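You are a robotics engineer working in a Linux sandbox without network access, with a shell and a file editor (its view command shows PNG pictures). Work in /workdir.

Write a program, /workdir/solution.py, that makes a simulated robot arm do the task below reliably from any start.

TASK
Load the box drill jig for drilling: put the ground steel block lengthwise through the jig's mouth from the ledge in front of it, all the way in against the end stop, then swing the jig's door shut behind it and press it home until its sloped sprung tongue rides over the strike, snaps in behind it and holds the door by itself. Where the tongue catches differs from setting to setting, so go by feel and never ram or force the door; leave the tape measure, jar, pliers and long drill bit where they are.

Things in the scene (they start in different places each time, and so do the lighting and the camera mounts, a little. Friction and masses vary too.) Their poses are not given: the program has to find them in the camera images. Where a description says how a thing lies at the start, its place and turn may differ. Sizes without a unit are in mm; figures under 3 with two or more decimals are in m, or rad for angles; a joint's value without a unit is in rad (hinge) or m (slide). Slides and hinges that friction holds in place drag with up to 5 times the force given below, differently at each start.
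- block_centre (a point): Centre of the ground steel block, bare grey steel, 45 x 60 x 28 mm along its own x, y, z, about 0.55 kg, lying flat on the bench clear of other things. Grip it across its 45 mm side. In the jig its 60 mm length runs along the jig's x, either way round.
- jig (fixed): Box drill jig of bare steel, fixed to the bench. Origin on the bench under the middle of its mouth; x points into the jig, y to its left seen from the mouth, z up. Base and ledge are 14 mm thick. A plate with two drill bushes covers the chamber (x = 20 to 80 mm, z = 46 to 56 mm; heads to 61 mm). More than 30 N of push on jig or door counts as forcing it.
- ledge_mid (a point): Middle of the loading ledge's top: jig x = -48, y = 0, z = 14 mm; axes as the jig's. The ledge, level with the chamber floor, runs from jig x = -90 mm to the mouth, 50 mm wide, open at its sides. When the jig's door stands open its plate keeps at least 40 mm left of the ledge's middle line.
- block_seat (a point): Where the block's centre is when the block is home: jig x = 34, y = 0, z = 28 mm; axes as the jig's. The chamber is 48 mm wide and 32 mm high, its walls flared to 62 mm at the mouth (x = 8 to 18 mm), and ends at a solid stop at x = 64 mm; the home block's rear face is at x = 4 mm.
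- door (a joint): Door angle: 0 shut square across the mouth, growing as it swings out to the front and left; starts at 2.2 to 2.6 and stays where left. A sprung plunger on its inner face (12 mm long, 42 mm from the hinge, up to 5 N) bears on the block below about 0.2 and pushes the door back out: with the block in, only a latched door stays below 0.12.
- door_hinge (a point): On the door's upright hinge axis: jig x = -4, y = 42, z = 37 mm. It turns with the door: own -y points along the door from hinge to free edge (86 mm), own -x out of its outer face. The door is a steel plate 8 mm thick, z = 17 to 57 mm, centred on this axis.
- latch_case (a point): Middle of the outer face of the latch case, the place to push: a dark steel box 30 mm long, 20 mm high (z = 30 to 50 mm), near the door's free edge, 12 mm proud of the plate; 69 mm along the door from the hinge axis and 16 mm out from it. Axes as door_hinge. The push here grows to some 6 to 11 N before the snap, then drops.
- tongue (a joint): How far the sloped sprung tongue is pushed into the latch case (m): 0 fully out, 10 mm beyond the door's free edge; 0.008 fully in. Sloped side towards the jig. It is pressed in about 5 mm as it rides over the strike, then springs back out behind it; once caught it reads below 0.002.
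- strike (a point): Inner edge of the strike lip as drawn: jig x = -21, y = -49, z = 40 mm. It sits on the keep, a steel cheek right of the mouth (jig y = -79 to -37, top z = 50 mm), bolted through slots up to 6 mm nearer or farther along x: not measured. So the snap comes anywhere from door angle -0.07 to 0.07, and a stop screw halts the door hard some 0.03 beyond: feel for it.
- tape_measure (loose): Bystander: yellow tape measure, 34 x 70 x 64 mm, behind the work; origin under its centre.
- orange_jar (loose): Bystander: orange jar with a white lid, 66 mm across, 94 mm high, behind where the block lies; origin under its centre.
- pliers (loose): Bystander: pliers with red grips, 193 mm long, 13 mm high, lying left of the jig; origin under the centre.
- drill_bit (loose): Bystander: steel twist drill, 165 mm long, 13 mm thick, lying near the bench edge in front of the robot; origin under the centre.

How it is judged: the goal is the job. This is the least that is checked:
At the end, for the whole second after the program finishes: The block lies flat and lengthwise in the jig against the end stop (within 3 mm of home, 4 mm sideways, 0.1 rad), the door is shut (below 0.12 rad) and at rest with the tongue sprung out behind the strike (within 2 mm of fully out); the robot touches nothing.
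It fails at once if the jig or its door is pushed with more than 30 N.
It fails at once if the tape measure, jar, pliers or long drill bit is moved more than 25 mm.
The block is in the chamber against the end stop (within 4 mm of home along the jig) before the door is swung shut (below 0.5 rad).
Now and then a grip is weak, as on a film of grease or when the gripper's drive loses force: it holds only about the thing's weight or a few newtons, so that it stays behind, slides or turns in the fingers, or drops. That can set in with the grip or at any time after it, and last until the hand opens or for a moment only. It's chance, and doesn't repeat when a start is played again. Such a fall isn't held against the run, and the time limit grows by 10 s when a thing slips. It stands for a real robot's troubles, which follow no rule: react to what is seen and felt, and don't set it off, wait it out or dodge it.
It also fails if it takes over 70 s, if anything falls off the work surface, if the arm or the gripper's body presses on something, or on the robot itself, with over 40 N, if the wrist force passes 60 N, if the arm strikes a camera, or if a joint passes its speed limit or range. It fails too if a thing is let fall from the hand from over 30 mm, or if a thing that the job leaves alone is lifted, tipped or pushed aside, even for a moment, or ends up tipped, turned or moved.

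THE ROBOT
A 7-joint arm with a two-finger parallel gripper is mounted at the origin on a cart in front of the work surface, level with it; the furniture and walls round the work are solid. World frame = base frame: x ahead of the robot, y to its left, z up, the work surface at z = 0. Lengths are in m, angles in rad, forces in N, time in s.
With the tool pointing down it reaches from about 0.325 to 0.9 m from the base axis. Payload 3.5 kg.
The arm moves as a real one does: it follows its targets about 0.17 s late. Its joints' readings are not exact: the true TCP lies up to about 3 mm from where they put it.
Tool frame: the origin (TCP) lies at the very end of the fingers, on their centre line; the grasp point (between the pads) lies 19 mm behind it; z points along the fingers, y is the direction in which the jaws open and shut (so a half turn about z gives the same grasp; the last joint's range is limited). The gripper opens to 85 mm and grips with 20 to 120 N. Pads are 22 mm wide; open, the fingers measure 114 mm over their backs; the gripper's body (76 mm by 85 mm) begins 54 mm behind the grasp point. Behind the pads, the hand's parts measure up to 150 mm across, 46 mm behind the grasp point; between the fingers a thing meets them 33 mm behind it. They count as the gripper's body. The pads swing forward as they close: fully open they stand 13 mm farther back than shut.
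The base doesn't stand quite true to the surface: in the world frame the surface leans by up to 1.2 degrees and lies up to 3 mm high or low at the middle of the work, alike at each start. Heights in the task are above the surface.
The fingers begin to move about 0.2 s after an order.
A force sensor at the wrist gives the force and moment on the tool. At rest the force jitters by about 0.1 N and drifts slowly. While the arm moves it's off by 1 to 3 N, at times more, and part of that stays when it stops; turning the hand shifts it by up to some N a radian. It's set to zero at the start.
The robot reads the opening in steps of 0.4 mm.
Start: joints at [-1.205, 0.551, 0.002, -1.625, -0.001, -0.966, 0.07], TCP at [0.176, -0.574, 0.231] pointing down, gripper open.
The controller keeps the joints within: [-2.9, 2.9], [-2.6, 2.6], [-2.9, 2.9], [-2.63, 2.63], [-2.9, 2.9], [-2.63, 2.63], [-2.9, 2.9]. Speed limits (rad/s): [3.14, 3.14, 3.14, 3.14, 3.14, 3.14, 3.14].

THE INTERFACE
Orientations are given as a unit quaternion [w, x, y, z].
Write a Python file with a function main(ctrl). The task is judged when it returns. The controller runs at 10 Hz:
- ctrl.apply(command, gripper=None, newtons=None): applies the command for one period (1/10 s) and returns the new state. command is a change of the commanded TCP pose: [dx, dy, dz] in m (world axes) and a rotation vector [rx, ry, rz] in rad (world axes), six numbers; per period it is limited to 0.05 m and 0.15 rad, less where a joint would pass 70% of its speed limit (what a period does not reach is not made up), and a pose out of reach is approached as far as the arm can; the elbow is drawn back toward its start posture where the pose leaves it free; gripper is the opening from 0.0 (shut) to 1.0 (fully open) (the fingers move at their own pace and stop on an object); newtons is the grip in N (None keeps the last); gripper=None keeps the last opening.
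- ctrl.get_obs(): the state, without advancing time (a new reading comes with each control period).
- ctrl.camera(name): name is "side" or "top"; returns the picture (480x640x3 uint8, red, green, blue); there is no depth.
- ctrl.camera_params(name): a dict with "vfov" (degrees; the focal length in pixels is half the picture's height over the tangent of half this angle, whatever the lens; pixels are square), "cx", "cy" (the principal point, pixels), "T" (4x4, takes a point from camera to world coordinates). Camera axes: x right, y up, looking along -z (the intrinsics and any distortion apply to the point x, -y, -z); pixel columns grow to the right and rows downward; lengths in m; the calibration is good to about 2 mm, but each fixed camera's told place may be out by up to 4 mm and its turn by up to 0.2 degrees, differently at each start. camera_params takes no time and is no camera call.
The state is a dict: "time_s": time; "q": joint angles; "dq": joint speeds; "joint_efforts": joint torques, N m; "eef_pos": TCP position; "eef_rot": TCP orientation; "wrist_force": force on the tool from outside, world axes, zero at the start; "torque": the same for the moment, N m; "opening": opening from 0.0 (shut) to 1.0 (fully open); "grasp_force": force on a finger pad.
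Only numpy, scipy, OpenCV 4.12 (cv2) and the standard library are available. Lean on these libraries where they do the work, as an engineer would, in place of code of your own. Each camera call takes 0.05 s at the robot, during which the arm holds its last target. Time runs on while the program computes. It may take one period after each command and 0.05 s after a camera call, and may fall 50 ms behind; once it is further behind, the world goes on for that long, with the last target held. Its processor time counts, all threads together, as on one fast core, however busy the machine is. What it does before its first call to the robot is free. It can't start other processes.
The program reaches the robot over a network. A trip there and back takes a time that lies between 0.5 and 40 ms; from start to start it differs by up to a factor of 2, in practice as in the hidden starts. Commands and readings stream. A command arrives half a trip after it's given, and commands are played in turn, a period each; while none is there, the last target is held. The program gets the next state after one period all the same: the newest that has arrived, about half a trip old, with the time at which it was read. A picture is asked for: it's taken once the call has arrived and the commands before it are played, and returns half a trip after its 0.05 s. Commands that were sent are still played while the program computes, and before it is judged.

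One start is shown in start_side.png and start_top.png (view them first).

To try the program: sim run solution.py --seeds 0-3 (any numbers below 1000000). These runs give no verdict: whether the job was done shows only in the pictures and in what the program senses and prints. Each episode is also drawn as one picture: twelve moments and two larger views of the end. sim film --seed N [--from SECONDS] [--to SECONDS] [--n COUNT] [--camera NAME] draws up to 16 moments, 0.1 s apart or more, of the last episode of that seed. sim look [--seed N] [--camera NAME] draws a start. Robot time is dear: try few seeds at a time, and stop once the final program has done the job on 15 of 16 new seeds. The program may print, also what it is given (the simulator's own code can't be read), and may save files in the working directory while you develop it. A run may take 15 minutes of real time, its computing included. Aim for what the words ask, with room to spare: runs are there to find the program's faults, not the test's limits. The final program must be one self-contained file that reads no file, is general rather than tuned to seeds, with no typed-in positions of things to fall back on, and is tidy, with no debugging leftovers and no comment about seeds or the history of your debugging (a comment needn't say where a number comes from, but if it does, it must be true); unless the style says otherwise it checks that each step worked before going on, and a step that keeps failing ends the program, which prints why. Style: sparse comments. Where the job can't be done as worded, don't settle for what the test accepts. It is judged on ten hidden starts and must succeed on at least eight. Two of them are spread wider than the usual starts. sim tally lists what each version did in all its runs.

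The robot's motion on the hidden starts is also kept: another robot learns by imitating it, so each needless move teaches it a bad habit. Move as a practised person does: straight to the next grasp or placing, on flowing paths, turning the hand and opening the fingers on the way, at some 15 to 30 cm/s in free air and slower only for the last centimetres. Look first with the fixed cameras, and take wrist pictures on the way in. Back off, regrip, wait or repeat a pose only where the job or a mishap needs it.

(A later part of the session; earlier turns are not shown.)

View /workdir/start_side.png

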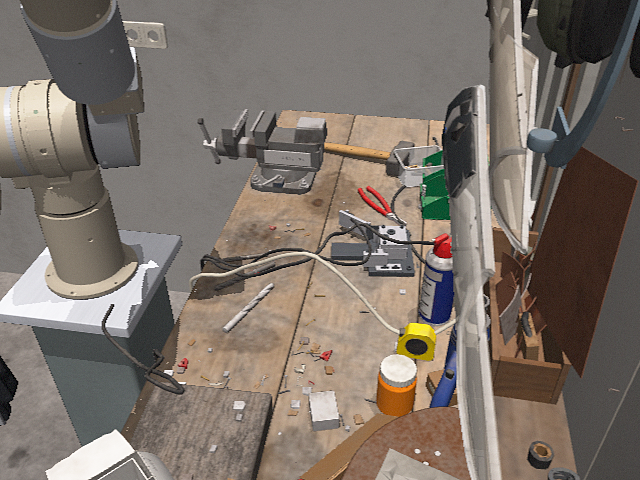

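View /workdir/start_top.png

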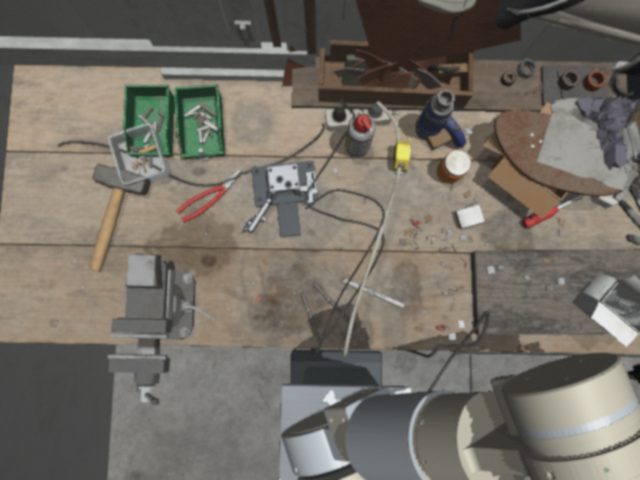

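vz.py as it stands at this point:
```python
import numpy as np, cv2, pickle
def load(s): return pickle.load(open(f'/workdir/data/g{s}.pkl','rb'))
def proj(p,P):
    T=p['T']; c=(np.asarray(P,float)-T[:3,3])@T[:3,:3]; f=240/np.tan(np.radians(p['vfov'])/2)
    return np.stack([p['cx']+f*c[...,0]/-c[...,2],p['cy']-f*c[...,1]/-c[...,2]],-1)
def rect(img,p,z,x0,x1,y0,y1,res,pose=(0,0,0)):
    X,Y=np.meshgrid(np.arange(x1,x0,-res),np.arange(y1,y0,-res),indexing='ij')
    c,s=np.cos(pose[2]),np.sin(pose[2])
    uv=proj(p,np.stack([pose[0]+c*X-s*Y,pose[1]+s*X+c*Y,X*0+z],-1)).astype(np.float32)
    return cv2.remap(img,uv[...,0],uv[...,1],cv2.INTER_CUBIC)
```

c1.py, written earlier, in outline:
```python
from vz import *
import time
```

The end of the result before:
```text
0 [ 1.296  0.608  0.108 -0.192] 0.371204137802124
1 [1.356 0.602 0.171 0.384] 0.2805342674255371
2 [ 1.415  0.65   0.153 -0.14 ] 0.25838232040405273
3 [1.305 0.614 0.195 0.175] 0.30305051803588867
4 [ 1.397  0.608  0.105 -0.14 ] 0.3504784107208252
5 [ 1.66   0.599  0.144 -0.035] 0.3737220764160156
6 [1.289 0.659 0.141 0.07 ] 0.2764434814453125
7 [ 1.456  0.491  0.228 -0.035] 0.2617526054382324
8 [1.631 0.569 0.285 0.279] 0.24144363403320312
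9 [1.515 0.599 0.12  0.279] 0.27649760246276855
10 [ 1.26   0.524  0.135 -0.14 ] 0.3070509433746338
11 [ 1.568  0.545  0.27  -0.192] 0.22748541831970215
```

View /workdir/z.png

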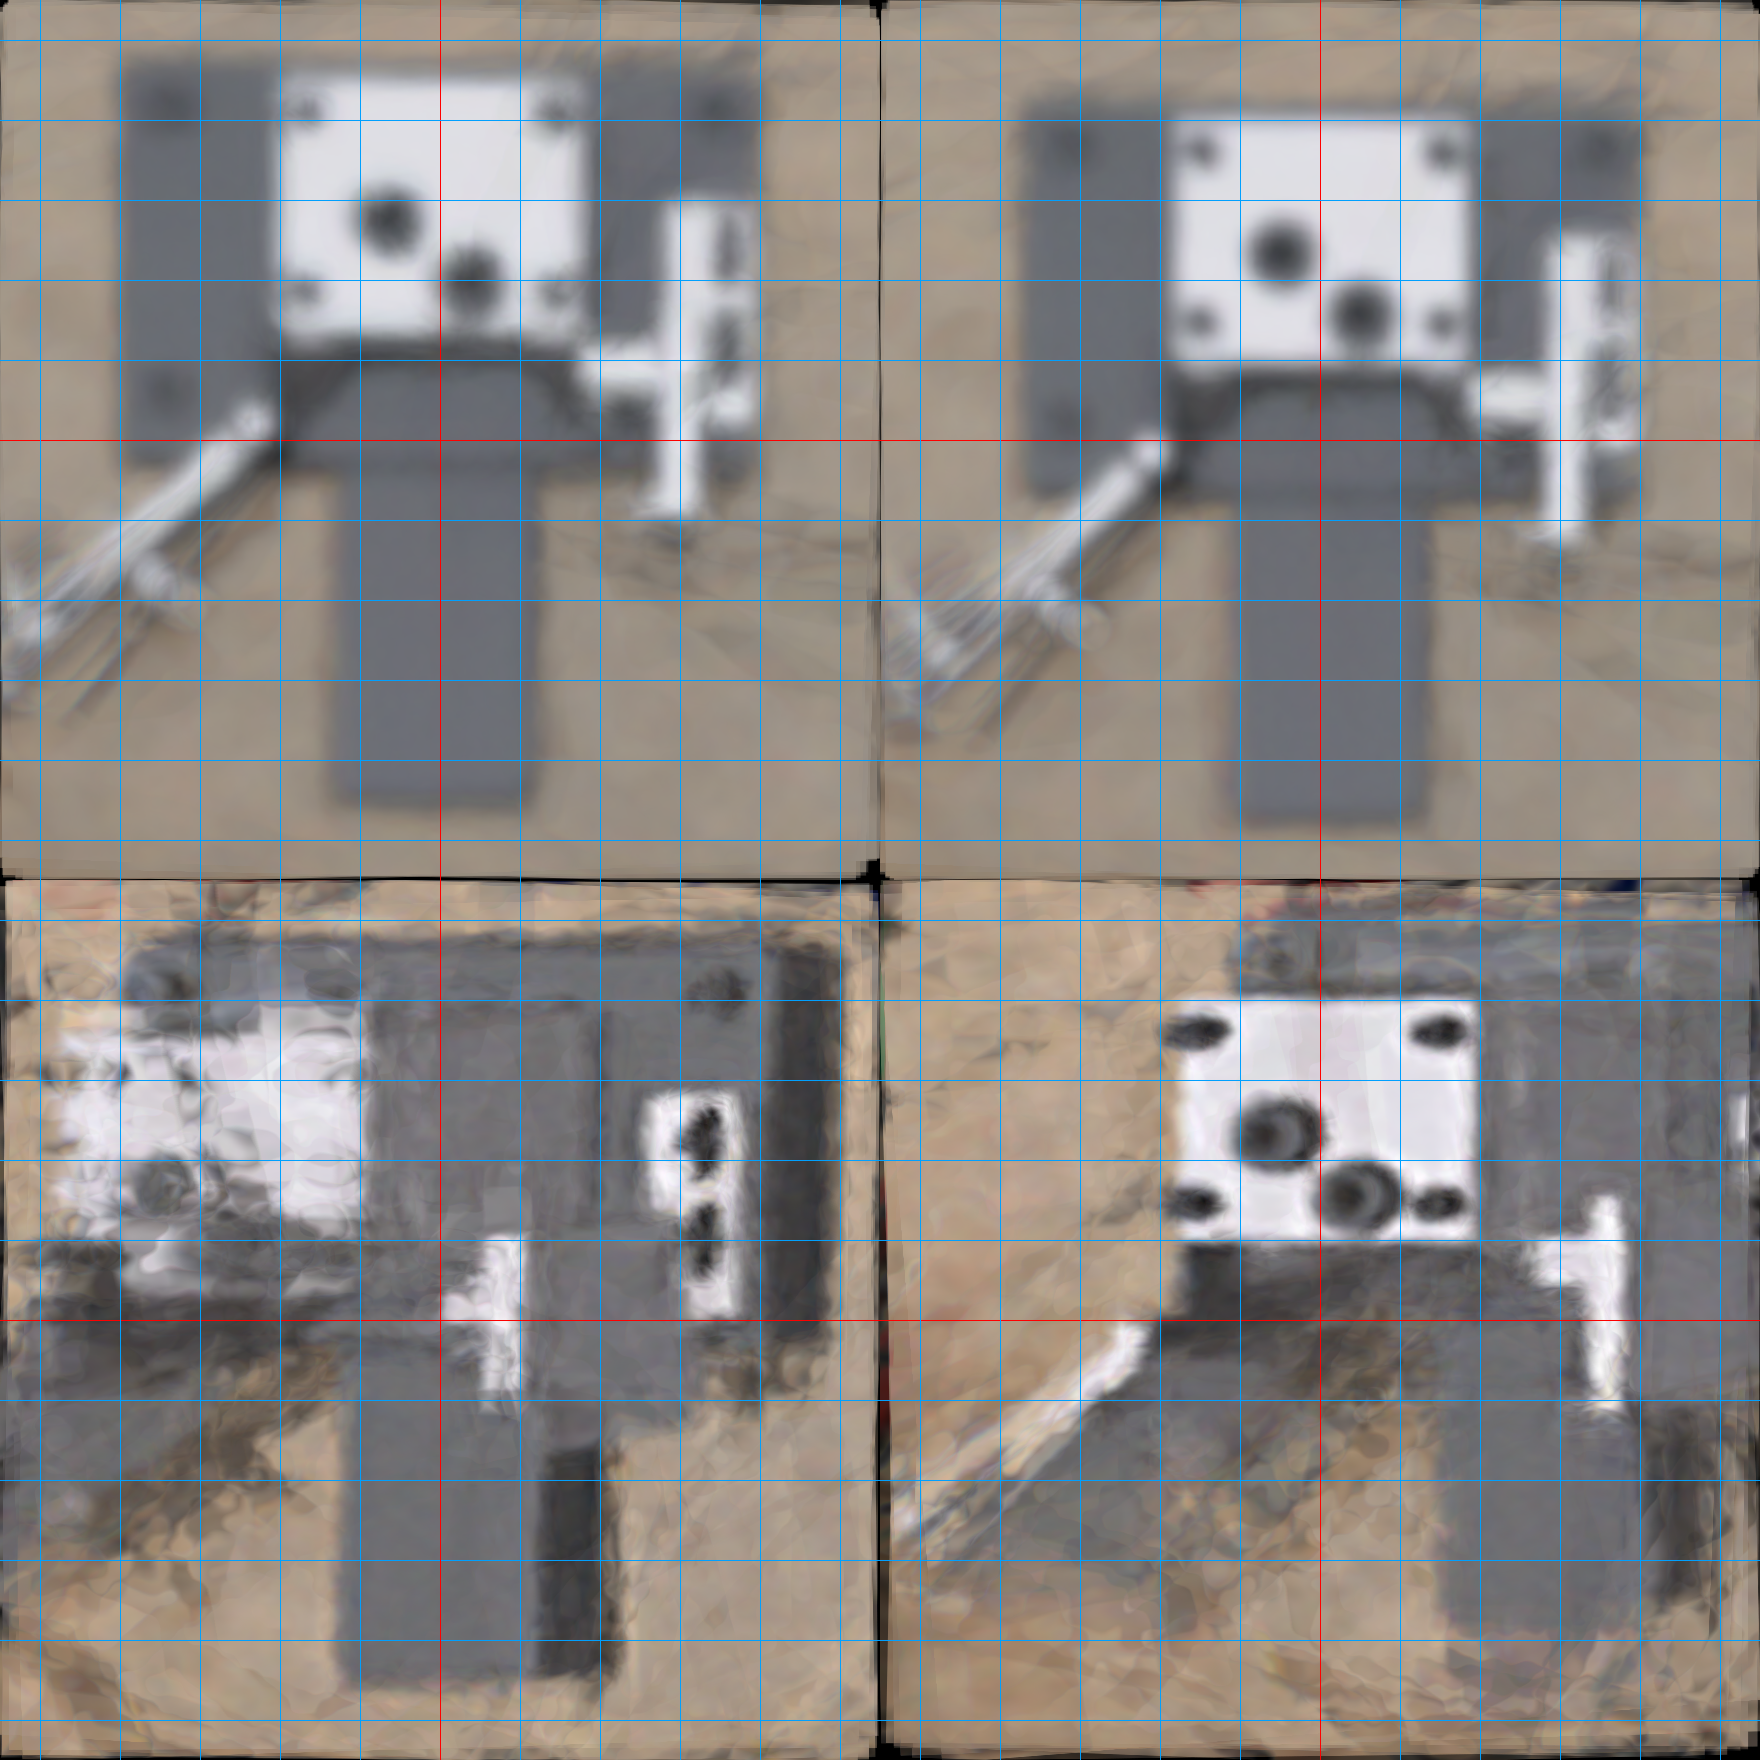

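```bash
cd /workdir; cat > vis.py <<'E'
import cv2
import numpy as np
from scipy.ndimage import map_coordinates

MM = 1e-3
BLOCK = np.array([60, 45, 28]) * MM
def surface(x, y): return 0.0*x

def rot2(a):
    return np.array([[np.cos(a), -np.sin(a)], [np.sin(a), np.cos(a)]])

def to_world(pose, pts):
    """Points in a frame standing on the bench at pose = (x, y, yaw), in world coordinates."""
    pts = np.asarray(pts, float)
    xy = pts[..., :2] @ rot2(pose[2]).T + pose[:2]
    z = pts[..., 2] + surface(xy[..., 0], xy[..., 1])
    return np.concatenate([xy, z[..., None]], -1)

class View:
    def __init__(self, img, p):
        self.T, self.centre = np.array(p["T"]), np.array([p["cx"], p["cy"]])
        self.f = img.shape[0] / 2 / np.tan(np.radians(p["vfov"]) / 2)
        img = img.astype(np.float32)
        red, blue = img[..., 0], img[..., 2]
        self.bright = blue / 100
        self.steel = np.clip((0.14 - (red - blue) / (red + blue + 1)) / 0.14, -0.3, 1.3)
        self.rgb=img

    def project(self, pts):
        c = (pts - self.T[:3, 3]) @ self.T[:3, :3]
        return self.centre + self.f * c[..., :2] * [1, -1] / -c[..., 2:]

    def sample(self, channel, pts):
        uv = self.project(pts).astype(np.float32)
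        return cv2.remap(channel, uv[..., 0], uv[..., 1], cv2.INTER_LINEAR, borderMode=cv2.BORDER_REPLICATE)

def edge(a, b, z):
    a, b = np.array(a, float), np.array(b, float)
    n = max(int(np.linalg.norm(b - a) / 2.5), 2)
    p = np.linspace(a, b, n) * MM
    t = (b - a) / np.linalg.norm(b - a)
    return np.c_[p, np.full(n, z * MM), np.tile([t[1], -t[0]], (n, 1))]

def outline(x0, x1, w, z, m=4):
    return np.vstack([edge((x0 + m, -w), (x1 - m, -w), z), edge((x1, m - w), (x1, w - m), z),
                      edge((x1 - m, w), (x0 + m, w), z), edge((x0, w - m), (x0, m - w), z)])

PW,BW,BX=38,80,94
PLATE = outline(20, 80, PW, 56)
BASE = np.vstack([edge((-86, -25), (-34, -25), 14), edge((-12, 25), (-86, 25), 14), edge((-90, 21), (-90, -21), 14),
                  edge((90, BW), (0, BW), 14), edge((62, -BW), (90, -BW), 14),
                  edge((BX, -76), (BX, -48), 14), edge((BX, 48), (BX, 76), 14)])

def silhouette(view, pose, edges):
    eye = (view.T[:2, 3] - pose[:2]) @ rot2(pose[2])
    edges = edges.copy()
    edges[((eye - edges[:, :2]) * edges[:, 3:]).sum(1) > 0, 2] = 0
    return edges

def fit_edges(view, pose, parts, reaches=(3.5, 2.5, 1.5, 1.5), dbg=None):
    pose = np.array(pose, float)
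    E = np.vstack([e for _, e in parts])
    along = np.c_[-E[:, 4], E[:, 3], 0 * E[:, 2]] * MM
    owner = np.concatenate([np.full(len(e), i) for i, (_, e) in enumerate(parts)])
    for reach in reaches:
        uv = view.project(to_world(pose, E[:, :3]))
        t = view.project(to_world(pose, E[:, :3] + along)) - uv
        n = np.c_[-t[:, 1], t[:, 0]] / np.linalg.norm(t, axis=1)[:, None]
        s = np.arange(-reach - 1, reach + 1.01, 0.25)
        grid = (uv[:, None] + s[:, None] * n[:, None]).astype(np.float32)
        prof = np.empty(grid.shape[:2], np.float32)
        for i, (channel, _) in enumerate(parts):
            g = grid[owner == i]
            prof[owner == i] = cv2.remap(channel, g[..., 0], g[..., 1], cv2.INTER_LINEAR)
        drop = cv2.GaussianBlur(prof[:, :-8] - prof[:, 8:], (7, 1), 1.5)
        k = drop.argmax(1)
        ok = (k > 0) & (k < drop.shape[1] - 1)
        k = np.clip(k, 1, drop.shape[1] - 2)
        a, b, c = (drop[np.arange(len(k)), k + j] for j in (-1, 0, 1))
        r = s[4:-4][k] + 0.125 * (a - c) / np.minimum(a - 2 * b + c, -1e-6) * ok
        w0 = ok * np.clip((b - 0.08) / 0.2, 0, 1)
        J = np.stack([((view.project(to_world(pose + d, E[:, :3])) - uv) * n).sum(1) / 1e-4 for d in np.eye(3) * 1e-4], 1)
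        step = np.zeros(3)
        for _ in range(6):
            w = w0 / (1 + ((r - J @ step) / (0.3 * reach)) ** 2)
            step = np.linalg.solve(J.T @ (J * w[:, None]) + np.diag([1e4, 1e4, 1]), J.T @ (w * r))
        pose += step
    if dbg is not None: dbg.update(r=r-J@step,w=w,E=E,uv=uv,n=n,r0=r)
    return pose, float(np.mean(w0 * (abs(r - J @ step) < 0.8)))

def fit_jig(v,pose,dbg=None):
    return fit_edges(v,pose,[(v.bright,PLATE),(v.steel,silhouette(v,np.array(pose),BASE))],dbg=dbg)

def find_block(top):
    res=0.003
    X,Y=np.meshgrid(np.arange(0.3,0.85,res),np.arange(-0.5,0.1,res),indexing='ij')
    B=top.sample(top.bright,np.dstack([X,Y,X*0+0.028]))
    u,v=np.meshgrid(np.arange(-18,19)*res,np.arange(-18,19)*res,indexing='ij')
    best=(-9,)
    for a in np.radians(np.arange(0,180,10)):
        x=np.cos(a)*u+np.sin(a)*v; y=-np.sin(a)*u+np.cos(a)*v
        m=(abs(x)<.03)&(abs(y)<.0225); o=(abs(x)<.04)&(abs(y)<.0325)&~m
        t=m.astype(np.float32)
        S=cv2.matchTemplate(B,t,cv2.TM_CCOEFF_NORMED,mask=(m|o).astype(np.float32))
        i,j=np.unravel_index(np.nanargmax(S),S.shape)
        if S[i,j]>best[0]: best=(S[i,j],X[i+18,j+18],Y[i+18,j+18],a)
    return best
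E
cat > c2.py <<'E'
from vis import *
from vz import load
from c1 import coarse
np.set_printoptions(precision=1,suppress=True,linewidth=200)
ims=[];RS={0:[],1:[]}
for s in range(12):
    d=load(s);V=[View(d[c],d[c+'_p']) for c in ('top','side')]
    p=coarse(d)[1:]; b=find_block(V[0]); k=[1e3,1e3,57.3]
    J=[];B=[];row=[]
    pb=b[1:]
    for i,v in enumerate(V):
        g={};p,q=fit_jig(v,p,g);J.append((p,q));RS[i].append(np.where(g['w']>.1,g['r'],np.nan))
        h={};pb,q=fit_edges(v,pb,[(v.bright,outline(-30,30,22.5,28))],dbg=h);B.append((pb,q))
        for G,R in((g,45),(h,22)):
            c=G['uv'].mean(0).astype(int);z=300/(2*R)
            im=cv2.resize(v.rgb[c[1]-R:c[1]+R,c[0]-R:c[0]+R].astype(np.uint8),(300,300),interpolation=cv2.INTER_CUBIC)
            for u,w in zip(G['uv'],G['w']): cv2.circle(im,tuple(((u-c+R+.5)*z).astype(int)),1,(0,255,0) if w>.3 else (255,0,0),-1)
            row.append(im)
    ims.append(np.hstack(row))
    print(s,'jig',J[0][0]*k,(J[1][0]-J[0][0])*k,'%.2f %.2f'%(J[0][1],J[1][1]),'blk %.2f'%b[0],B[0][0]*k,(B[1][0]-B[0][0])*k,'%.2f %.2f'%(B[0][1],B[1][1]))
for i in (0,1): print(np.nanmedian(RS[i],0))
cv2.imwrite('z.png',np.vstack(ims[:6])[...,::-1])
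E
python3 c2.py 2>&1 | grep -v Warn
```

View /workdir/z.png

```text
  for i in (0,1): print(np.nanmedian(RS[i],0))
0 jig [608.4 106.1 -11.3] [-3.7 -0.9  0.1] 0.94 0.73 blk 0.91 [ 542.9 -242.6   -6.3] [-2.1 -6.5 -0.1] 0.99 0.97
1 jig [601.  171.4  20.9] [ 3.6 -2.9  5.8] 0.88 0.45 blk 0.89 [ 525.3 -171.3   63.4] [-4.8  5.5 26.7] 0.98 0.31
2 jig [648.4 152.5  -8.5] [-2.1  2.7  0.3] 0.92 0.77 blk 0.87 [ 598.7 -187.9   78.4] [ 0.2 -4.   0.7] 1.00 1.00
3 jig [613.7 195.2   8.6] [ 2.2 -2.6 -0.9] 0.82 0.73 blk 0.92 [ 398.7 -213.1   32.9] [ 4.8 -4.6 -0.1] 0.97 1.00
4 jig [607.3 104.9  -9.3] [ 3.1 -4.5  0.6] 0.72 0.80 blk 0.90 [ 562.  -130.1   86.9] [ 4.9 -9.8  0.4] 1.00 1.00
5 jig [599.1 143.7  -1.7] [-0.6  2.2  0. ] 0.76 0.68 blk 0.91 [ 525.1 -141.9   17.5] [ 1.3 -5.6  0.7] 1.00 0.99
6 jig [660.3 141.6   4.2] [ 3.5  1.8 -0.4] 0.87 0.65 blk 0.91 [ 564.5 -138.2   31.1] [ 3.9 -1.9 -0.5] 1.00 0.97
7 jig [491.6 228.8  -3.8] [-4.4  0.2 -0.1] 0.91 0.78 blk 0.92 [ 443.7 -157.3   84. ] [-2.4 -6.2  1. ] 1.00 1.00
8 jig [570.9 287.1  15.1] [ 1.7 -5.4 -0.3] 0.82 0.79 blk 0.91 [ 487.4 -203.    18.5] [-0.1  1.8 -0.8] 1.00 0.32
9 jig [599.5 120.7  14.8] [2.8 2.6 0.5] 0.86 0.41 blk 0.91 [ 457.6 -157.7  116.8] [ 3.9 -1.5 -1.6] 1.00 0.37
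10 jig [523.9 133.6  -6.8] [-1.9  4.6  0.3] 0.86 0.70 blk 0.91 [ 476.2 -222.3    1.1] [ 0.2 -3.6 -0.8] 1.00 0.98
11 jig [544.7 271.  -11.1] [5.3 6.1 0.4] 0.94 0.75 blk 0.89 [ 432.3 -147.2   52.9] [ 8.1 -2.8  0.4] 1.00 0.98
[-0.4 -0.2  0.  -0.2 -0.4 -0.5 -0.6 -0.6 -0.5 -0.6 -0.5 -0.6 -0.6 -0.6 -0.6 -0.5 -0.3 -0.3 -0.3 -0.4  0.4  0.7  0.6  0.4  0.2  0.2  0.2  0.1  0.1  0.1  0.1  0.1  0.1  0.1  0.1  0.1  0.1  0.   0.
  0.   0.1  0.1  0.2  0.3  0.5  0.6  0.5  0.   0.2  0.3 -0.2 -0.3 -0.4 -0.4 -0.4 -0.4 -0.4 -0.4 -0.4 -0.4 -0.4 -0.4 -0.3 -0.   0.2  0.  -0.3  0.8  1.1  1.1  0.9  0.6  0.6  0.5  0.5  0.5  0.5  0.5
  0.5  0.4  0.5  0.6  0.7  0.8  0.9  0.9  0.8  0.6  0.5  0.7  0.6  1.1  0.9  0.6 -0.5 -0.4 -0.4 -0.4 -0.4 -0.4 -0.4 -0.4 -0.4 -0.4 -0.5 -0.5 -0.5 -0.4 -0.4 -0.5 -0.5 -0.5 -0.5 -0.6 -0.  -0.1 -0.1
 -0.1 -0.2 -0.1 -0.1 -0.1 -0.2 -0.1 -0.1 -0.1 -0.1 -0.1 -0.2 -0.1 -0.1 -0.1 -0.1 -0.2 -0.1 -0.1 -0.1 -0.2 -0.2 -0.2 -0.2 -0.2 -0.3 -0.5 -0.4 -0.3 -0.3 -0.4 -0.3 -0.3 -0.3 -0.3 -0.3 -0.4 -0.4 -0.4
 -0.4 -0.4 -0.5 -0.1 -0.1 -0.1 -0.1 -0.1 -0.1 -0.1 -0.2 -0.   0.  -0.1 -0.1 -0.2 -0.2 -0.1 -0.1 -0.1 -0.1 -0.1 -0.1 -0.1 -0.2 -0.1 -0.1 -0.1 -0.2 -0.1 -0.1 -0.1 -0.1 -0.1 -0.1 -0.2 -0.2 -0.2 -0.2
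 -0.4 -0.5 -0.7 -0.6 -0.8 -0.8 -0.9 -0.8 -0.8 -0.7 -0.8 -0.1 -0.1 -0.1 -0.1 -0.  -0.  -0.1 -0.1 -0.   0.   0.  -0.2 -0.2 -0.2 -0.1 -0.1 -0.1 -0.  -0.1  0.  -0.  -0.1]
[-0.1  0.5  0.6  0.2 -0.1 -0.2 -0.2 -0.2 -0.2 -0.2 -0.1 -0.1 -0.1 -0.1 -0.1 -0.2  0.1  0.6  0.7  0.3  0.2  0.4  0.3  0.3  0.2  0.1  0.1 -0.  -0.  -0.  -0.   0.1  0.  -0.1  0.   0.   0.  -0.1  0.3
  0.1  0.   0.  -0.   0.   0.2  0.4  0.3 -0.3  0.3 -0.1 -0.1 -0.3 -0.3 -0.4 -0.4 -0.3 -0.3 -0.4 -0.4 -0.3 -0.3 -0.3 -0.3 -0.4  0.6  1.3 -0.5  0.4  0.4  0.4  0.4  0.3  0.1  0.1  0.1  0.1  0.1  0.2
  0.2  0.3  0.5  0.6  0.7  0.6  0.8  0.8  0.6  0.3  0.2  0.3  0.3  0.3  0.3  0.3 -0.2 -0.3 -0.2 -0.3 -0.2 -0.5 -0.4 -0.6 -0.5 -0.4 -0.4 -0.5 -0.4 -0.5 -0.4 -0.5 -0.4 -0.4 -0.4 -0.4 -0.1 -0.1 -0.2
 -0.2 -0.2 -0.1 -0.1 -0.1 -0.2 -0.1 -0.1 -0.1 -0.1 -0.2 -0.1 -0.1 -0.2 -0.  -0.1 -0.1 -0.  -0.1 -0.1 -0.1 -0.  -0.   0.  -0.   0.  -0.1 -0.2 -0.1 -0.2 -0.2 -0.1 -0.2 -0.2 -0.   0.   0.   0.1  0.
 -0.1 -0.1 -0.1 -0.1  0.   0.1  0.3  0.  -0.1 -0.1  0.1  0.1 -0.2  0.2 -0.1  0.7  1.1  1.   0.7  0.5  0.2  0.6  0.7  0.4  0.1  0.2 -0.2 -0.6  nan  0.3  0.2  0.4  0.   0.1 -0.7 -0.3 -0.6 -0.1  0.6
 -0.  -0.2 -0.  -0.1  0.  -0.1  0.1 -0.2 -0.1 -0.   0.   0.3  0.5  0.2  0.3  0.3  0.3  0.3  0.   0.   0.3  0.4 -0.1  0.   0.1  0.1  0.1 -0.  -0.1 -0.   0.1  0.1 -0.1]
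```

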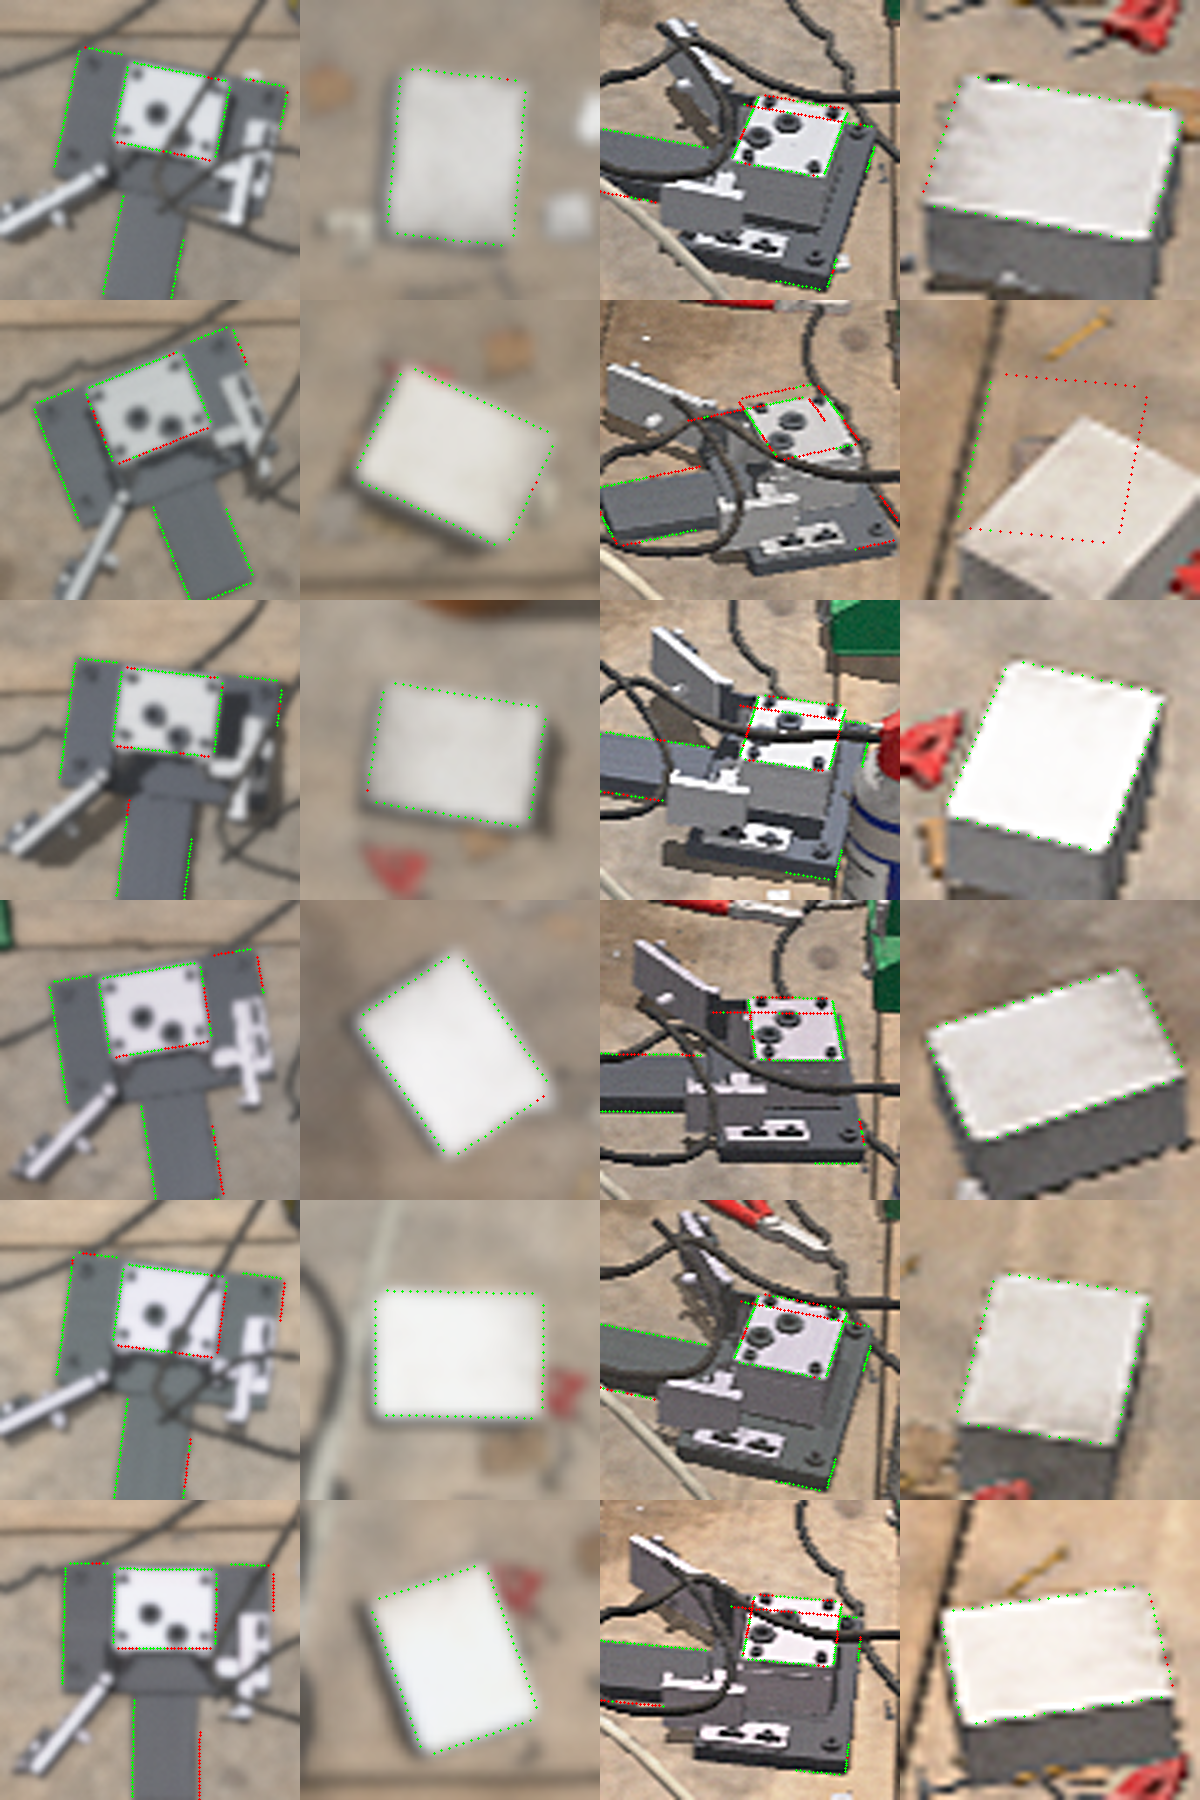

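```bash
cd /workdir; cat > probe.py <<'E'
import numpy as np, pickle
from scipy.spatial.transform import Rotation as Rot
def main(ctrl):
    o=ctrl.get_obs(); S={'p':o['eef_pos'].copy(),'R':Rot.from_quat(o['eef_rot'],scalar_first=True),'o':o}; L=[]; I=[]
    def step(p,R,g=None):
        S['o']=ctrl.apply(np.r_[p-S['p'],(R*S['R'].inv()).as_rotvec()],g); S['p']=np.array(p,float);S['R']=R
        L.append((S['p'],R.as_quat(),S['o']))
    D=Rot.from_euler('x',np.pi)
    def move(p,T,g=None):
        p0,R0=S['p'],S['R'];n=int(T*10);rv=(D*R0.inv()).as_rotvec()
        for i in range(1,n+1):
            s=i/n;s=s*s*(3-2*s);step(p0+s*(np.array(p)-p0),Rot.from_rotvec(rv*s)*R0,g)
    move([0.42,-0.25,0.2],2.2,0.)
    for xy in [(0.42,-0.25),(0.65,-0.1),(0.46,0.1),(0.53,0.3)]:
        move([*xy,0.09],1.3); move([*xy,0.014],0.7)
        for _ in range(4): step(S['p'],D)
        f0=S['o']['wrist_force'][2]; print('err',(S['o']['eef_pos']-S['p'])*1e3,S['o']['wrist_force'])
        while S['o']['wrist_force'][2]-f0<4 and S['p'][2]>-0.015:
            step(S['p']-[0,0,0.0008],D)
        for _ in range(3): step(S['p'],D)
        for p,_,o in L[-8:]: print('%.1f %.1f'%(p[2]*1e3,o['eef_pos'][2]*1e3),np.round(o['wrist_force'],1))
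        I.append((ctrl.camera('side'),ctrl.camera('top')))
        move([*xy,0.09],0.6)
    pickle.dump((L,I),open('/workdir/data/probe.pkl','wb'))
E
sim run probe.py --seeds 0
```

```text
seed 0: ran (28.71 s)
  peaks (forces smoothed over 0.04 s; joint_speed as a share of its limit): {'wrist_N': 20.84, 'joint_speed': 0.18}
  printed:
    err [-0.37367281 -1.40957463  6.30295364] [-2.88833567 -1.26390817 -0.09442075]
    -9.2 -2.5 [-2.9 -1.5 -0. ]
    -10.0 -3.3 [-2.9 -1.3 -0.2]
    -10.8 -4.1 [-2.9 -1.2 -0.3]
    -11.6 -4.9 [-2.7 -1.  -0.1]
    -12.4 -5.6 [-3.2  0.3  8. ]
    -12.4 -5.6 [-3.4  1.7 15.7]
    -12.4 -5.7 [-3.6  2.4 19.3]
    -12.4 -5.7 [-3.9  2.3 19.8]
    err [-0.59025534 -1.27246236  5.86355179] [-3.31205717 -1.54270772 -0.15958105]
    -8.4 -1.7 [-3.3 -1.1  0.4]
    -9.2 -2.5 [-3.  -1.2  0. ]
    -10.0 -3.3 [-3.  -1.1  0. ]
    -10.8 -4.1 [-2.9 -1.7 -0.2]
    -11.6 -4.8 [-3.8 -0.5  5.3]
    -11.6 -4.9 [-4.9  0.2  9.3]
    -11.6 -4.9 [-5.5  0.2 11. ]
    -11.6 -4.9 [-5.9  0.4 11.9]
    err [-0.22736241 -1.21495146  6.1892196 ] [-3.16551948 -1.03166461 -0.07209185]
    -4.4 2.3 [-2.9 -1.5  0.2]
    -5.2 1.5 [-3.  -1.2  0.1]
    -6.0 0.7 [-3.1 -1.4  0. ]
    -6.8 -0.1 [-2.9 -1.5 -0.1]
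    -7.6 -0.9 [-3.3 -0.6  7.9]
    -7.6 -0.9 [-4.9  0.2 16. ]
    -7.6 -1.0 [-5.5  0.1 19.1]
    -7.6 -1.0 [-5.6 -0.1 20.1]
    err [-0.59203167 -1.12031344  5.87340517] [-3.33535966 -1.37124307 -0.08142323]
    -2.0 4.7 [-3.2 -1.5  0.2]
    -2.8 3.9 [-2.7 -1.6  0.4]
    -3.6 3.1 [-3.1 -1.6 -0.1]
    -4.4 2.3 [-3.  -1.5 -0.3]
    -5.2 1.7 [-4.3 -1.5  4.6]
    -5.2 1.6 [-5.8 -1.3 10.8]
    -5.2 1.6 [-6.4 -1.5 13.6]
    -5.2 1.6 [-6.7 -1.5 14.4]
seed 0 drawn, picture: /workdir/pics/film_13_0.png
1 run
```

```bash
cd /workdir; python3 - <<'E'
import pickle,numpy as np,cv2
from scipy.spatial.transform import Rotation as Rot
np.set_printoptions(precision=2,suppress=True,linewidth=200)
L,I=pickle.load(open('data/probe.pkl','rb'))
for p,q,o in L[:50]+L[88:125]: print('%.2f'%o['time_s'],p*1e3,(o['eef_pos']-p)*1e3,(Rot.from_quat(o['eef_rot'],scalar_first=True)*Rot.from_quat(q).inv()).as_rotvec()*57.3,o['wrist_force'],'%.2f %.1f'%(o['opening'],o['grasp_force']))
cv2.imwrite('z.png',np.vstack([np.hstack(I[k]) for k in (0,2)])[...,::-1])
for s in range(12): o=pickle.load(open(f'data/g{s}.pkl','rb'))['obs'];print(o['eef_pos']*1e3,o['q']*100,o['time_s'])
E
```

View /workdir/z.png

```text
0.10 [ 178.31 -570.43  225.75] [-1.27 -1.86  0.08] [ 0.01 -0.   -0.42] [ 0.18 -0.04 -0.04] 1.00 0.0
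0.20 [ 182.51 -564.86  225.31] [-5.36 -6.96  1.3 ] [-0.08 -0.01 -1.46] [-0.68  0.11 -0.17] 1.00 0.0
0.30 [ 189.17 -556.02  224.6 ] [ -9.89 -12.28   3.65] [-0.26 -0.01 -2.6 ] [-0.76 -0.24  0.41] 0.86 0.0
0.40 [ 198.04 -544.28  223.65] [-13.04 -16.97   5.45] [-0.37 -0.07 -3.62] [-1.26 -0.23  0.71] 0.69 0.0
0.50 [ 208.81 -529.99  222.5 ] [-15.73 -21.15   6.61] [-0.43 -0.12 -4.54] [-0.54 -0.08  0.52] 0.51 0.0
0.60 [ 221.24 -513.52  221.18] [-18.26 -24.83   7.34] [-0.45 -0.16 -5.36] [-1.59 -0.3  -0.09] 0.33 0.0
0.70 [ 235.03 -495.23  219.71] [-20.44 -28.01   7.84] [-0.45 -0.19 -6.08] [-1.88 -0.22  0.03] 0.14 0.0
0.80 [ 249.92 -475.49  218.12] [-22.3  -30.69   8.25] [-0.44 -0.23 -6.68] [-1.67  0.24 -0.95] 0.00 0.0
0.90 [ 265.63 -454.66  216.45] [-23.74 -32.8    8.62] [-0.43 -0.28 -7.15] [-1.98 -1.02 -0.53] 0.00 0.0
1.00 [ 281.89 -433.11  214.72] [-24.77 -34.32   8.91] [-0.42 -0.32 -7.49] [-0.9   0.23 -1.19] 0.00 0.0
1.10 [ 298.42 -411.19  212.96] [-25.38 -35.26   9.15] [-0.4  -0.37 -7.7 ] [-1.32 -0.16 -0.53] 0.00 0.0
1.20 [ 314.95 -389.27  211.19] [-25.59 -35.62   9.32] [-0.38 -0.41 -7.78] [-0.41  1.22 -0.71] 0.00 0.0
1.30 [ 331.21 -367.71  209.46] [-25.39 -35.39   9.42] [-0.36 -0.45 -7.72] [-3.62 -0.5  -0.59] 0.00 0.0
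1.40 [ 346.93 -346.88  207.79] [-24.79 -34.58   9.45] [-0.33 -0.49 -7.54] [-2.    1.65 -0.85] 0.00 0.0
1.50 [ 361.81 -327.14  206.2 ] [-23.77 -33.17   9.4 ] [-0.3  -0.52 -7.22] [-1.63  0.93 -0.2 ] 0.00 0.0
1.60 [ 375.61 -308.86  204.73] [-22.34 -31.17   9.3 ] [-0.27 -0.55 -6.77] [-2.26  0.78  0.45] 0.00 0.0
1.70 [ 388.03 -292.39  203.41] [-20.49 -28.58   9.11] [-0.24 -0.57 -6.19] [-2.44 -0.44 -0.34] 0.00 0.0
1.80 [ 398.81 -278.1   202.26] [-18.2  -25.38   8.86] [-0.21 -0.59 -5.48] [-3.49  0.06 -0.58] 0.00 0.0
1.90 [ 407.67 -266.35  201.31] [-15.49 -21.59   8.55] [-0.18 -0.6  -4.64] [-2.01 -1.04 -0.2 ] 0.00 0.0
2.00 [ 414.34 -257.51  200.6 ] [-12.27 -17.3    8.57] [-0.19 -0.65 -3.68] [-2.56 -1.06  0.23] 0.00 0.0
2.10 [ 418.54 -251.94  200.16] [ -8.85 -12.6    7.86] [-0.16 -0.64 -2.61] [-2.84 -0.93  0.61] 0.00 0.0
2.20 [ 420. -250.  200.] [-5.39 -6.56  6.32] [-0.07 -0.51 -1.34] [-3.78 -1.17 -0.17] 0.00 0.0
2.30 [ 420.   -250.    198.15] [-2.18 -3.12  7.51] [-0.11 -0.51 -0.39] [-3.   -0.65  0.31] 0.00 0.0
2.40 [ 420.   -250.    192.99] [-1.22 -2.17 11.37] [-0.12 -0.53 -0.15] [-3.05 -1.27 -0.24] 0.00 0.0
2.50 [ 420.   -250.    185.13] [-0.65 -2.09 15.73] [-0.13 -0.57 -0.1 ] [-3.53 -1.38 -0.11] 0.00 0.0
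2.60 [ 420.   -250.    175.17] [-0.   -2.13 19.41] [-0.13 -0.62 -0.07] [-3.23 -1.93  0.1 ] 0.00 0.0
2.70 [ 420.  -250.   163.7] [-0.44 -1.71 21.75] [-0.08 -0.54 -0.06] [-3.19 -0.71 -0.61] 0.00 0.0
2.80 [ 420.   -250.    151.33] [-0.54 -1.49 23.41] [-0.06 -0.51 -0.04] [-2.29 -1.33 -0.92] 0.00 0.0
2.90 [ 420.   -250.    138.67] [-0.56 -1.34 24.28] [-0.04 -0.49 -0.03] [-2.54 -1.96  0.34] 0.00 0.0
3.00 [ 420.  -250.   126.3] [-0.58 -1.25 24.27] [-0.03 -0.48 -0.02] [-3.69 -2.82  0.35] 0.00 0.0
3.10 [ 420.   -250.    114.83] [-0.58 -1.18 23.25] [-0.02 -0.46 -0.02] [-2.31 -0.38  0.22] 0.00 0.0
3.20 [ 420.   -250.    104.87] [-0.66 -1.11 21.37] [-0.01 -0.45 -0.02] [-3.36 -1.93 -0.28] 0.00 0.0
3.30 [ 420.   -250.     97.01] [-0.72 -1.08 18.73] [-0.01 -0.45 -0.02] [-2.87 -1.8  -0.62] 0.00 0.0
3.40 [ 420.   -250.     91.85] [-0.75 -1.07 15.16] [-0.02 -0.45 -0.02] [-3.44 -1.84  0.09] 0.00 0.0
3.50 [ 420. -250.   90.] [-0.82 -1.06 10.64] [-0.02 -0.45 -0.02] [-2.72 -1.   -0.93] 0.00 0.0
3.60 [ 420.   -250.     85.79] [-0.71 -1.17 11.25] [-0.05 -0.49 -0.02] [-3.42 -1.21 -0.75] 0.00 0.0
3.70 [ 420.   -250.     74.93] [-0.21 -1.49 18.7 ] [-0.12 -0.61 -0.03] [-3.28 -1.56  0.5 ] 0.00 0.0
3.80 [ 420.   -250.     60.09] [ 0.6  -1.86 26.  ] [-0.17 -0.71 -0.02] [-2.53 -1.81  0.93] 0.00 0.0
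3.90 [ 420.   -250.     43.91] [ 0.14 -1.55 29.23] [-0.11 -0.62 -0.02] [-2.73 -1.93 -0.88] 0.00 0.0
4.00 [ 420.   -250.     29.07] [-0.41 -1.19 28.5 ] [-0.04 -0.51 -0.02] [-4.03 -0.74 -0.41] 0.00 0.0
4.10 [ 420.   -250.     18.21] [-0.75 -0.93 24.  ] [ 0.01 -0.43 -0.01] [-2.59 -1.98 -0.31] 0.00 0.0
4.20 [ 420. -250.   14.] [-1.28 -0.64 15.46] [ 0.05 -0.34 -0.02] [-2.33 -2.06 -0.02] 0.00 0.0
4.30 [ 420. -250.   14.] [-1.72 -0.53  8.16] [ 0.05 -0.32 -0.02] [-2.77 -1.6  -0.39] 0.00 0.0
4.40 [ 420. -250.   14.] [-1.83 -0.63  6.07] [ 0.01 -0.37 -0.03] [-3.67 -1.16 -0.42] 0.00 0.0
4.50 [ 420. -250.   14.] [-0.77 -1.23  6.26] [-0.08 -0.53 -0.03] [-2.84 -1.39 -0.23] 0.00 0.0
4.60 [ 420. -250.   14.] [-0.37 -1.41  6.3 ] [-0.11 -0.58 -0.03] [-2.89 -1.26 -0.09] 0.00 0.0
4.70 [ 420.  -250.    13.2] [-0.33 -1.43  6.81] [-0.11 -0.59 -0.03] [-3.2  -1.44 -0.07] 0.00 0.0
4.80 [ 420.  -250.    12.4] [-0.51 -1.35  6.93] [-0.09 -0.56 -0.03] [-3.1  -1.47 -0.32] 0.00 0.0
4.90 [ 420.  -250.    11.6] [-0.78 -1.21  6.78] [-0.07 -0.51 -0.03] [-2.91 -1.46 -0.09] 0.00 0.0
5.00 [ 420.  -250.    10.8] [-0.8  -1.2   6.67] [-0.06 -0.5  -0.03] [-2.96 -1.48 -0.13] 0.00 0.0
9.00 [ 423.87 -247.47   90.  ] [-3.04 -4.41  0.37] [-0.23 -0.86 -0.14] [-3.45 -2.28  1.58] 0.00 0.0
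9.10 [ 434.66 -240.44   90.  ] [-12.3   -9.55   4.54] [-0.16 -0.7  -0.19] [-4.14 -1.98  0.18] 0.00 0.0
9.20 [ 451.09 -229.72   90.  ] [-22.1  -14.99   4.8 ] [-0.05 -0.5  -0.21] [-3.61 -2.68 -0.46] 0.00 0.0
9.30 [ 471.93 -216.14   90.  ] [-29.56 -19.9    4.63] [-0.03 -0.44 -0.15] [-3.93 -2.29 -0.91] 0.00 0.0
9.40 [ 495.9 -200.5   90. ] [-35.31 -23.65   4.52] [-0.01 -0.42 -0.09] [-4.94 -1.86  1.4 ] 0.00 0.0
9.50 [ 521.76 -183.64   90.  ] [-39.47 -26.38   4.38] [-0.01 -0.4  -0.05] [-4.26 -1.43  0.35] 0.00 0.0
9.60 [ 548.24 -166.36   90.  ] [-41.97 -28.43   4.34] [-0.06 -0.37 -0.07] [-1.22 -2.76  2.08] 0.00 0.0
9.70 [ 574.1 -149.5   90. ] [-42.12 -28.49   4.09] [-0.06 -0.36 -0.04] [-2.67 -0.96 -0.39] 0.00 0.0
9.80 [ 598.07 -133.86   90.  ] [-40.22 -26.85   3.72] [-0.04 -0.35  0.02] [-3.09 -1.07  0.4 ] 0.00 0.0
9.90 [ 618.91 -120.28   90.  ] [-36.46 -23.96   3.33] [-0.04 -0.33  0.05] [-4.11 -0.39 -0.93] 0.00 0.0
10.00 [ 635.34 -109.56   90.  ] [-30.74 -19.71   2.91] [-0.03 -0.32  0.09] [-2.64  0.44 -0.89] 0.00 0.0
10.10 [ 646.13 -102.53   90.  ] [-23.07 -14.18   2.49] [-0.02 -0.3   0.11] [-1.56 -1.06 -0.18] 0.00 0.0
10.20 [ 650. -100.   90.] [-13.41  -7.39   2.1 ] [-0.02 -0.29  0.14] [-2.66 -0.16 -0.66] 0.00 0.0
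10.30 [ 650.   -100.     85.79] [-5.89 -2.46  6.44] [-0.02 -0.31  0.12] [-2.45 -1.3   0.32] 0.00 0.0
10.40 [ 650.   -100.     74.93] [-2.93 -1.96 16.62] [-0.09 -0.4   0.  ] [-3.37 -1.14  0.78] 0.00 0.0
10.50 [ 650.   -100.     60.09] [-0.76 -1.44 25.46] [-0.11 -0.58 -0.01] [-2.38 -1.62  1.53] 0.00 0.0
10.60 [ 650.   -100.     43.91] [-0.41 -1.16 29.25] [-0.09 -0.56 -0.01] [-2.28 -1.93  0.45] 0.00 0.0
10.70 [ 650.   -100.     29.07] [-1.2  -1.27 28.28] [-0.07 -0.43 -0.04] [-1.78 -2.19  1.25] 0.00 0.0
10.80 [ 650.   -100.     18.21] [-1.55 -1.22 23.67] [-0.05 -0.36 -0.04] [-4.14 -2.87 -0.03] 0.00 0.0
10.90 [ 650. -100.   14.] [-1.8  -1.17 15.36] [-0.04 -0.32 -0.04] [-2.19 -1.99 -0.81] 0.00 0.0
11.00 [ 650. -100.   14.] [-1.81 -1.16  8.13] [-0.04 -0.33 -0.04] [-2.73 -1.52 -1.11] 0.00 0.0
11.10 [ 650. -100.   14.] [-1.07 -1.28  6.3 ] [-0.06 -0.45 -0.04] [-3.04 -1.85 -0.45] 0.00 0.0
11.20 [ 650. -100.   14.] [-0.31 -1.42  6.35] [-0.09 -0.56 -0.03] [-3.09 -1.28 -0.15] 0.00 0.0
11.30 [ 650. -100.   14.] [-0.59 -1.27  5.86] [-0.07 -0.53 -0.03] [-3.31 -1.54 -0.16] 0.00 0.0
11.40 [ 650.  -100.    13.2] [-0.57 -1.27  6.46] [-0.07 -0.54 -0.03] [-3.23 -1.56 -0.07] 0.00 0.0
11.50 [ 650.  -100.    12.4] [-0.52 -1.27  6.99] [-0.07 -0.55 -0.03] [-3.25 -1.38 -0.61] 0.00 0.0
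11.60 [ 650.  -100.    11.6] [-0.33 -1.31  7.39] [-0.08 -0.58 -0.03] [-3.25 -1.39 -0.1 ] 0.00 0.0
11.70 [ 650.  -100.    10.8] [-0.53 -1.27  7.13] [-0.07 -0.55 -0.03] [-3.23 -1.67 -0.18] 0.00 0.0
11.80 [ 650. -100.   10.] [-0.69 -1.24  6.85] [-0.07 -0.52 -0.03] [-2.95 -1.35  0.07] 0.00 0.0
11.90 [ 650.  -100.     9.2] [-0.74 -1.25  6.73] [-0.07 -0.51 -0.03] [-2.69 -1.55 -0.23] 0.00 0.0
12.00 [ 650.  -100.     8.4] [-0.75 -1.25  6.7 ] [-0.07 -0.51 -0.03] [-2.78 -1.55 -0.27] 0.00 0.0
12.10 [ 650.  -100.     7.6] [-0.76 -1.25  6.69] [-0.07 -0.51 -0.03] [-2.94 -1.48 -0.41] 0.00 0.0
12.20 [ 650.  -100.     6.8] [-0.76 -1.25  6.68] [-0.07 -0.51 -0.03] [-2.8  -1.55  0.12] 0.00 0.0
12.30 [ 650. -100.    6.] [-0.77 -1.24  6.68] [-0.07 -0.51 -0.03] [-3.18 -1.15 -0.25] 0.00 0.0
12.40 [ 650.  -100.     5.2] [-0.77 -1.25  6.67] [-0.07 -0.51 -0.03] [-3.38 -1.14 -0.15] 0.00 0.0
12.50 [ 650.  -100.     4.4] [-0.77 -1.24  6.67] [-0.07 -0.51 -0.03] [-2.93 -1.08 -0.05] 0.00 0.0
12.60 [ 650.  -100.     3.6] [-0.77 -1.24  6.67] [-0.07 -0.51 -0.03] [-2.67 -1.07  0.15] 0.00 0.0
[ 176.84 -572.37  225.91] [-120.51   56.01    0.32 -162.46    0.01  -96.56    7.03] 0.0
[ 176.84 -572.37  225.91] [-120.51   56.01    0.32 -162.46    0.01  -96.56    7.03] 0.0
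[ 176.85 -572.37  225.91] [-120.51   56.01    0.32 -162.46    0.01  -96.56    7.03] 0.0
[ 176.84 -572.37  225.91] [-120.51   56.01    0.32 -162.46    0.01  -96.56    7.03] 0.0
[ 176.85 -572.37  225.91] [-120.51   56.01    0.32 -162.46    0.01  -96.56    7.03] 0.0
[ 176.84 -572.37  225.91] [-120.51   56.01    0.32 -162.46    0.01  -96.56    7.03] 0.0
[ 176.84 -572.37  225.91] [-120.51   56.01    0.32 -162.46    0.01  -96.56    7.03] 0.0
[ 176.84 -572.37  225.91] [-120.51   56.01    0.32 -162.46    0.01  -96.56    7.03] 0.0
[ 176.84 -572.37  225.91] [-120.51   56.01    0.32 -162.46    0.01  -96.56    7.03] 0.0
[ 176.85 -572.38  225.91] [-120.51   56.01    0.32 -162.46    0.01  -96.56    7.03] 0.0
[ 176.84 -572.37  225.91] [-120.51   56.01    0.32 -162.46    0.01  -96.56    7.03] 0.0
[ 176.84 -572.37  225.91] [-120.51   56.01    0.32 -162.46    0.01  -96.56    7.03] 0.0
```

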